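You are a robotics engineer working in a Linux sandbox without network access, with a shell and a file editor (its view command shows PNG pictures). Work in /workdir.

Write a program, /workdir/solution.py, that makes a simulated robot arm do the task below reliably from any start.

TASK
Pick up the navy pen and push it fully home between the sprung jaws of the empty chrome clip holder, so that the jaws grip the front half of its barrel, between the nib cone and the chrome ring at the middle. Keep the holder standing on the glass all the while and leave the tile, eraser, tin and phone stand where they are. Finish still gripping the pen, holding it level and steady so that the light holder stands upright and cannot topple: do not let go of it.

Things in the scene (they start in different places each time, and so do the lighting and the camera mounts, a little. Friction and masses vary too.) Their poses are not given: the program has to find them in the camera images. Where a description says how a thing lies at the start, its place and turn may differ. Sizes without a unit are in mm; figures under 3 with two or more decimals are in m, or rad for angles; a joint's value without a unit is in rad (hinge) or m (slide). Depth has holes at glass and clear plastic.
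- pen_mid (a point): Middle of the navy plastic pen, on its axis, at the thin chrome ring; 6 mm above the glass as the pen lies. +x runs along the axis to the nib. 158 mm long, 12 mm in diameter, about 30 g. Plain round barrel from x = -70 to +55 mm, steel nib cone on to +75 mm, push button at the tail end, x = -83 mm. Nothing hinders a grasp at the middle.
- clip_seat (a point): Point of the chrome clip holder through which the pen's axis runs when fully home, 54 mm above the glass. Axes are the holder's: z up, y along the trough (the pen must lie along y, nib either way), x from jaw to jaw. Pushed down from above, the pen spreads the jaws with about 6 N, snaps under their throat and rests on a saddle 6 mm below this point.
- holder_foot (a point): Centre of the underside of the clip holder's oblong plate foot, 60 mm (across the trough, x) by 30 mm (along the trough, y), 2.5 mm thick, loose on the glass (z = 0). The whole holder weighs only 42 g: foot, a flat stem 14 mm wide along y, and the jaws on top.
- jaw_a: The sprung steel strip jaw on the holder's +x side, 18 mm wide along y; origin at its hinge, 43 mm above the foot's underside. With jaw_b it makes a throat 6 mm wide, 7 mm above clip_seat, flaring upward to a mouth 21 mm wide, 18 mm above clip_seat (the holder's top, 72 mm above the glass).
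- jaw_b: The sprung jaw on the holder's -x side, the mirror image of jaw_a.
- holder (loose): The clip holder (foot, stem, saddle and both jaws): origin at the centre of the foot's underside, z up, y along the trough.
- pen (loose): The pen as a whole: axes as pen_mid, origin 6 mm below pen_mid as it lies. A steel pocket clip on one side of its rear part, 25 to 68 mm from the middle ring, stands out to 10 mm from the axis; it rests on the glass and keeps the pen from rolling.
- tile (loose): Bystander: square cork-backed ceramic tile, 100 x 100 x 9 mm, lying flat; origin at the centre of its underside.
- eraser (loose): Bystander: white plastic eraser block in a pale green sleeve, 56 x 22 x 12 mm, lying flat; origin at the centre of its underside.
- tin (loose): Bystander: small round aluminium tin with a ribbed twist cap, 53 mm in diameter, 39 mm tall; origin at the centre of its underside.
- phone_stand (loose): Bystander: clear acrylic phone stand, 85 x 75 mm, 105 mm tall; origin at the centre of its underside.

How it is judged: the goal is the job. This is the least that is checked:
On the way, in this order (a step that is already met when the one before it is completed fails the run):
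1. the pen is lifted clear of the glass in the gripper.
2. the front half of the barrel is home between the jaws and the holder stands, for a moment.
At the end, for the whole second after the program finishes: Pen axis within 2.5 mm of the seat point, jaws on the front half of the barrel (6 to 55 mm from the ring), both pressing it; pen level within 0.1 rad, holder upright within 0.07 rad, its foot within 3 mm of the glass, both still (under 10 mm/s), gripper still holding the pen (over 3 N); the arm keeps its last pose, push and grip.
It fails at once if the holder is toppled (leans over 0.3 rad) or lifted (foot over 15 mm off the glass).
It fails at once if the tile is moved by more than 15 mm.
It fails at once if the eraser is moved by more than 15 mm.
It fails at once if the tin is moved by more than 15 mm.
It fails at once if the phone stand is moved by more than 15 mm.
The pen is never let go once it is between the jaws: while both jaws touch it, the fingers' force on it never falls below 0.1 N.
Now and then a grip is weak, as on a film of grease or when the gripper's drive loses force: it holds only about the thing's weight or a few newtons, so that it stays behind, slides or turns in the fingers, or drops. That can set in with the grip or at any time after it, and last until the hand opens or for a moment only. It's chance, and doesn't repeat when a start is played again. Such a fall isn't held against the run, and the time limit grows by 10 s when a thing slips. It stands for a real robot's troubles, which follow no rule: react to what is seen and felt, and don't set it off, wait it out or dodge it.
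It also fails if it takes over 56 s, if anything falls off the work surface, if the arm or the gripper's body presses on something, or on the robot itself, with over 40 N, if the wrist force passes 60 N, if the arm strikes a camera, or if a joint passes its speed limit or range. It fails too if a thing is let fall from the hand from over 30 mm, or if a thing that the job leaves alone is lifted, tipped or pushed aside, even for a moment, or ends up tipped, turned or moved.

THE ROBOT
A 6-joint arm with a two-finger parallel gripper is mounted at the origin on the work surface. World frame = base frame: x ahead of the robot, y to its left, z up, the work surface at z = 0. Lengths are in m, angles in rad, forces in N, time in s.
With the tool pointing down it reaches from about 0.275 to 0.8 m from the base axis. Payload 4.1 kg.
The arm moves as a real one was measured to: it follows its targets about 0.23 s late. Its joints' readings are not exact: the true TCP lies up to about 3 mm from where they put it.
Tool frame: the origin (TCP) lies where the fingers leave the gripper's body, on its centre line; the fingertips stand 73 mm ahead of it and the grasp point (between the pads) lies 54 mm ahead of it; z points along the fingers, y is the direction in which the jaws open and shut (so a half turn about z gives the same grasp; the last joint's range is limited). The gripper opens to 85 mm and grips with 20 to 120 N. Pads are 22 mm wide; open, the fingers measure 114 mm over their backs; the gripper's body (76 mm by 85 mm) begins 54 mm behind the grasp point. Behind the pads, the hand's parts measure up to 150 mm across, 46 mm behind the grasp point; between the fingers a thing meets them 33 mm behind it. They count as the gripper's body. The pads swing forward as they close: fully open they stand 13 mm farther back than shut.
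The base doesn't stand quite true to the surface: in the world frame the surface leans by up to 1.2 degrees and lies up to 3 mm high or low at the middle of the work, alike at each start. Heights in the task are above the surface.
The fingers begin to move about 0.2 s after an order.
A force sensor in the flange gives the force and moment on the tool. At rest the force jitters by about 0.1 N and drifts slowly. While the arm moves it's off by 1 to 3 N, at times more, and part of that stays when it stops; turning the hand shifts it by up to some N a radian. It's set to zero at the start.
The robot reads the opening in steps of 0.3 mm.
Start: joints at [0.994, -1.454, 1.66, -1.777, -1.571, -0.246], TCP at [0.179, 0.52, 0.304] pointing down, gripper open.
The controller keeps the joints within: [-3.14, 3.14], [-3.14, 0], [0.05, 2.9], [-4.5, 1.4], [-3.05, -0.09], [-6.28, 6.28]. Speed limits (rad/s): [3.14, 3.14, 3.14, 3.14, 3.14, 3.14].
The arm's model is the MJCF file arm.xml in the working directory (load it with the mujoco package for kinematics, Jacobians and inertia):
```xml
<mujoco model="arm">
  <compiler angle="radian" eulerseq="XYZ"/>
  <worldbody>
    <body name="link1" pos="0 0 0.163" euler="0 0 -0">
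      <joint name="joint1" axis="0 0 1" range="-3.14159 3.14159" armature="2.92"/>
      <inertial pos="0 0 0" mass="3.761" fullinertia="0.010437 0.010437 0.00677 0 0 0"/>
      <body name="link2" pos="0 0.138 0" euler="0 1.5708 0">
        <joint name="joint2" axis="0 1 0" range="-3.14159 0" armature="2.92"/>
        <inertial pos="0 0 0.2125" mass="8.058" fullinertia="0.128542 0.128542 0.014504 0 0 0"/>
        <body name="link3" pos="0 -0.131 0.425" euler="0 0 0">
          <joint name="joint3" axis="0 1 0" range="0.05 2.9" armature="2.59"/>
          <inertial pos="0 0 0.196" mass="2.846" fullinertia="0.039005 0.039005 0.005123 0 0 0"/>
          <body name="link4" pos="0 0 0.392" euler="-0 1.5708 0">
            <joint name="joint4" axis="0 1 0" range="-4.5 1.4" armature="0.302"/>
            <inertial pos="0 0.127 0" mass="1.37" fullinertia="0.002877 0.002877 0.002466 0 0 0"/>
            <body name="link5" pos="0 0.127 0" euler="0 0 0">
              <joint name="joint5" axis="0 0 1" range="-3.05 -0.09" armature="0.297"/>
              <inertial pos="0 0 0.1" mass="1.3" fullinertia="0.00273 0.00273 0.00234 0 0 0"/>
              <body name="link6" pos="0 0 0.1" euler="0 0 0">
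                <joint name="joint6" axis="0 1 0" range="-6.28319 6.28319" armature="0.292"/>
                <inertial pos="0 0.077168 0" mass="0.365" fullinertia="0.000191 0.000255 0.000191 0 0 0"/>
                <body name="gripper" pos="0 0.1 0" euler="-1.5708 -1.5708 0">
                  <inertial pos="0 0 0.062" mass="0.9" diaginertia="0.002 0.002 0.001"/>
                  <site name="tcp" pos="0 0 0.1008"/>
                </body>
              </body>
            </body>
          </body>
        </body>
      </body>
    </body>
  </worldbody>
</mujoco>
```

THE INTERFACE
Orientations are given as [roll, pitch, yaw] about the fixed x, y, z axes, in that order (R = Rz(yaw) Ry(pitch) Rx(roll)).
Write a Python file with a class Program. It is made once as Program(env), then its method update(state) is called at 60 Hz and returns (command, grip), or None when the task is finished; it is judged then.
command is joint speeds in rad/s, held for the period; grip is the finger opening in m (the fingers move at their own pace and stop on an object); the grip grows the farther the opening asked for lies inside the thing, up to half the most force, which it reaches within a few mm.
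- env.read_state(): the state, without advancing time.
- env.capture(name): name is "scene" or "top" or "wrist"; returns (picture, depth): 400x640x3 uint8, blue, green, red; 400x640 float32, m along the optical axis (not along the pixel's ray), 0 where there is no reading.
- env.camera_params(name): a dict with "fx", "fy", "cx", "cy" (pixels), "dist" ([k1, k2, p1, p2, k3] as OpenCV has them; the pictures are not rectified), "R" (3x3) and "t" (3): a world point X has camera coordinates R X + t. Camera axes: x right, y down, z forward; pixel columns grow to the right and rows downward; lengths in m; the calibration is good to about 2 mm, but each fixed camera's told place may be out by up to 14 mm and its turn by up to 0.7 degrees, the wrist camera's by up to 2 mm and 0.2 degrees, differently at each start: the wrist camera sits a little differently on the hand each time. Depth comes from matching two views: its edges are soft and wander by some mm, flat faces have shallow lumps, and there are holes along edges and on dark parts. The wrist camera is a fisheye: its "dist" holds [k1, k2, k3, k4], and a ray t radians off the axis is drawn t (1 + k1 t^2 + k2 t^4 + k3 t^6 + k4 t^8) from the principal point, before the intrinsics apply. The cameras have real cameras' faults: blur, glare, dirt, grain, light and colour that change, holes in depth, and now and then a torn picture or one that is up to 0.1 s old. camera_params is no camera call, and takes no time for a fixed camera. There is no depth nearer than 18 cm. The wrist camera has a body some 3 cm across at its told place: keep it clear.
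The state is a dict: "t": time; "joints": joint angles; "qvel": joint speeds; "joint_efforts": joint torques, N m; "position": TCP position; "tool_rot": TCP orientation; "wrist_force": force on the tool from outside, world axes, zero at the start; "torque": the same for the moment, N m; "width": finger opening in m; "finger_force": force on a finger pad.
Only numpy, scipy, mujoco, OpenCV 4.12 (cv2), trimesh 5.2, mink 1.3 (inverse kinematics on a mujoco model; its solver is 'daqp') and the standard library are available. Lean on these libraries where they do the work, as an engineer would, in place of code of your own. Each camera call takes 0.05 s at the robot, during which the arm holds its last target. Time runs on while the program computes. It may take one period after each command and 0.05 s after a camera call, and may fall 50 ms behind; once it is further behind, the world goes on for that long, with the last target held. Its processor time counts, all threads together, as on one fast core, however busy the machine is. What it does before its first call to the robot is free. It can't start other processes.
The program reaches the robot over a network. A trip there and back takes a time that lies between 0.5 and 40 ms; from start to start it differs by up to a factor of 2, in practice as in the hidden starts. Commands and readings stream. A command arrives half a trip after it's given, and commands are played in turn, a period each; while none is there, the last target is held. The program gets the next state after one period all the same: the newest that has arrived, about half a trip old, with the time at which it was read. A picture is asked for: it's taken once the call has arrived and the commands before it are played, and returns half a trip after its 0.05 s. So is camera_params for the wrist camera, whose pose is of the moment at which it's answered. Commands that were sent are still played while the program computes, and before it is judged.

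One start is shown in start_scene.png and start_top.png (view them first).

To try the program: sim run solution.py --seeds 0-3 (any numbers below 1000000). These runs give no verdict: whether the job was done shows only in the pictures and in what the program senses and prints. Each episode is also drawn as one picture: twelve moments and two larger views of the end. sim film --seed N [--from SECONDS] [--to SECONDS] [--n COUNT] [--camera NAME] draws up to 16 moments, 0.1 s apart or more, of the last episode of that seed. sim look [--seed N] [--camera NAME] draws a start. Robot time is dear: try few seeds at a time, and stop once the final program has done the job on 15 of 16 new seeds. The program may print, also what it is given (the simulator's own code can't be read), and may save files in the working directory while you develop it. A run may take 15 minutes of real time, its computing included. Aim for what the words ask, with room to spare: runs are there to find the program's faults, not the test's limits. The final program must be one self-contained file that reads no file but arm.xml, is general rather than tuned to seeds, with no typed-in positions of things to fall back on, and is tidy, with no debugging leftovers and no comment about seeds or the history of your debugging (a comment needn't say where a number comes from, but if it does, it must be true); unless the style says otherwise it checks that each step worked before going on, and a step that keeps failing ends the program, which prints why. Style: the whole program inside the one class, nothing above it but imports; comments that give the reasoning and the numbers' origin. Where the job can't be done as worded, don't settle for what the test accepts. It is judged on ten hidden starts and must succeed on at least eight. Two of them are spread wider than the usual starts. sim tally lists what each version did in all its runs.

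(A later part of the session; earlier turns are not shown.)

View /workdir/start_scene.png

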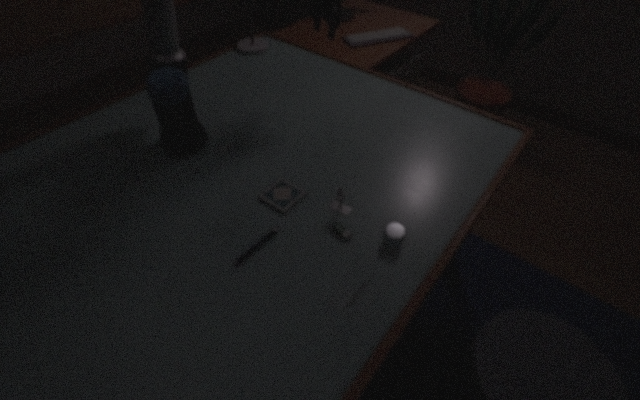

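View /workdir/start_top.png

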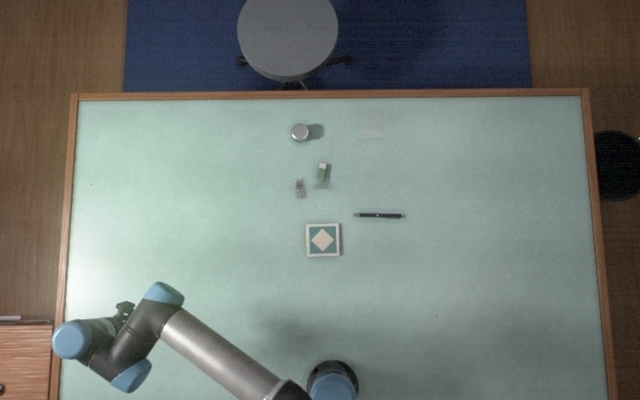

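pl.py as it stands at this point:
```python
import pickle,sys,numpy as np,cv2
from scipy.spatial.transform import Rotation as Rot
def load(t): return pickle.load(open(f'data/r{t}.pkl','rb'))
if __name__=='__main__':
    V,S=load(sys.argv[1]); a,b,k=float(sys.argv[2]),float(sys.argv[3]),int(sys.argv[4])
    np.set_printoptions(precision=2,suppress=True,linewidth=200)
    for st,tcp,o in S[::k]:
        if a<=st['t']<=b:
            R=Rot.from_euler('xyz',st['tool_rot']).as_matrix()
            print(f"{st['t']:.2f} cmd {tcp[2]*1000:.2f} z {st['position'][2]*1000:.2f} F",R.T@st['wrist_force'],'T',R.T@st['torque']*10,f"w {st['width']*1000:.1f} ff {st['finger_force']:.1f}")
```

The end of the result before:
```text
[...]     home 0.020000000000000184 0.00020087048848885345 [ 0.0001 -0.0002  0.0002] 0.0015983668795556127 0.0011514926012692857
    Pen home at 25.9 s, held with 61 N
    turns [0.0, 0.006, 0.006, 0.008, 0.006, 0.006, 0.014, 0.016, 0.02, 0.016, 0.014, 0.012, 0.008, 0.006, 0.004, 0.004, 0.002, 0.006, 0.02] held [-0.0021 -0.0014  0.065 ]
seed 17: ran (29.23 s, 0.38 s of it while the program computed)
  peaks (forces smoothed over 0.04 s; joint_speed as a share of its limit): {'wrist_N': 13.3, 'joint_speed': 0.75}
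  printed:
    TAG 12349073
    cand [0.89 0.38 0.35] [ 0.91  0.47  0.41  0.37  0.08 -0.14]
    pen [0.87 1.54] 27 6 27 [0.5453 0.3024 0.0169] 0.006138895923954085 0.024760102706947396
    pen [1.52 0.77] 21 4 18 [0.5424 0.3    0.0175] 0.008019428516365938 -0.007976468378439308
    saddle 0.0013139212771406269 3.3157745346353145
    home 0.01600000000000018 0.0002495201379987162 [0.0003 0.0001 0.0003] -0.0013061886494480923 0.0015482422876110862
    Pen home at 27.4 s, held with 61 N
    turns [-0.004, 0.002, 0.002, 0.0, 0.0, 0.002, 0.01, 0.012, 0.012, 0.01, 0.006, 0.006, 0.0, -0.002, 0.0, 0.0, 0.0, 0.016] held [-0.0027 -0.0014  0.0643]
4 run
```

View /workdir/pics/film_22_14.png

```bash
cd /workdir; ls pics | tail -30; python pl.py 11360337 22.5 26 8; python - <<'E'
from pl import *
V,S=load(11141875)
cv2.imwrite('m.png',np.vstack([np.hstack([V[i]['picture'] for i in r]) for r in ((0,1,2),(3,4,5))]))
print(S[-1][0]['position'])
E
```

View /workdir/m.png

```text
The path /workdir/pics/film_22_14.png does not exist. Please provide a valid path.
```

```text
film_11_1.png
film_11_10.png
film_11_2.png
film_11_3.png
film_11_4.png
film_11_5.png
film_11_6.png
film_11_7.png
film_11_8.png
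film_11_9.png
film_16_3.png
film_16_4.png
film_16_5.png
film_16_6.png
film_16_7.png
film_19_11.png
film_19_12.png
film_19_13.png
film_1_0.png
film_23_14.png
film_23_15.png
film_23_16.png
film_23_17.png
look_1.png
look_2.png
look_3.png
look_4.png
look_5.png
look_6.png
22.66 cmd 137.30 z 138.74 F [-7.67  1.55 -2.41] T [-0.91 -2.09  1.43] w 9.1 ff 60.6
22.87 cmd 136.50 z 137.86 F [-7.7   0.98 -2.6 ] T [-0.72 -2.06  1.48] w 9.1 ff 60.6
23.00 cmd 135.70 z 137.32 F [-7.69  1.5  -2.71] T [-0.82 -2.13  1.44] w 9.1 ff 60.6
23.21 cmd 134.90 z 136.33 F [-7.86  1.13 -2.33] T [-0.76 -2.31  1.48] w 9.1 ff 60.5
23.43 cmd 134.10 z 135.31 F [-7.32  0.87 -1.81] T [-0.57 -2.32  1.52] w 9.1 ff 60.5
23.56 cmd 133.30 z 134.77 F [-7.21  0.96 -1.22] T [-0.47 -2.44  1.47] w 9.1 ff 60.4
23.77 cmd 132.50 z 133.72 F [-7.58  1.03 -0.96] T [-0.45 -2.71  1.48] w 9.1 ff 60.4
23.99 cmd 131.70 z 132.73 F [-7.59  1.25 -0.06] T [-0.49 -2.87  1.42] w 9.1 ff 60.3
24.12 cmd 130.90 z 132.20 F [-7.29  0.9   0.29] T [-0.5 -2.9  1.3] w 9.1 ff 60.3
24.34 cmd 130.10 z 131.20 F [-7.33  0.91 -0.05] T [-0.65 -2.94  1.42] w 9.1 ff 60.3
24.56 cmd 129.30 z 130.27 F [-7.51  1.2   0.76] T [-0.63 -3.05  1.37] w 9.1 ff 60.3
24.69 cmd 128.50 z 129.76 F [-7.86  1.18  0.5 ] T [-0.58 -3.17  1.42] w 9.1 ff 60.2
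24.90 cmd 127.70 z 128.83 F [-7.68  1.34  0.55] T [-0.59 -3.17  1.4 ] w 9.1 ff 60.3
25.11 cmd 126.90 z 127.92 F [-7.69  1.13  0.56] T [-0.72 -3.13  1.43] w 9.1 ff 60.2
25.24 cmd 126.10 z 127.38 F [-7.4   1.25  0.4 ] T [-0.63 -3.    1.34] w 9.1 ff 60.3
25.45 cmd 126.52 z 126.81 F [-7.84  2.31 -4.77] T [-2.8  -2.74  1.57] w 9.1 ff 60.8
25.58 cmd 126.52 z 126.78 F [-7.74  1.98 -4.49] T [-2.71 -2.61  1.58] w 9.1 ff 60.8
25.72 cmd 126.52 z 126.82 F [-7.7   1.41 -3.79] T [-1.8  -2.57  1.47] w 9.1 ff 60.7
25.85 cmd 126.52 z 126.87 F [-7.77  1.44 -3.57] T [-1.48 -2.46  1.53] w 9.1 ff 60.7
[0.62682269 0.28192101 0.12957666]
```

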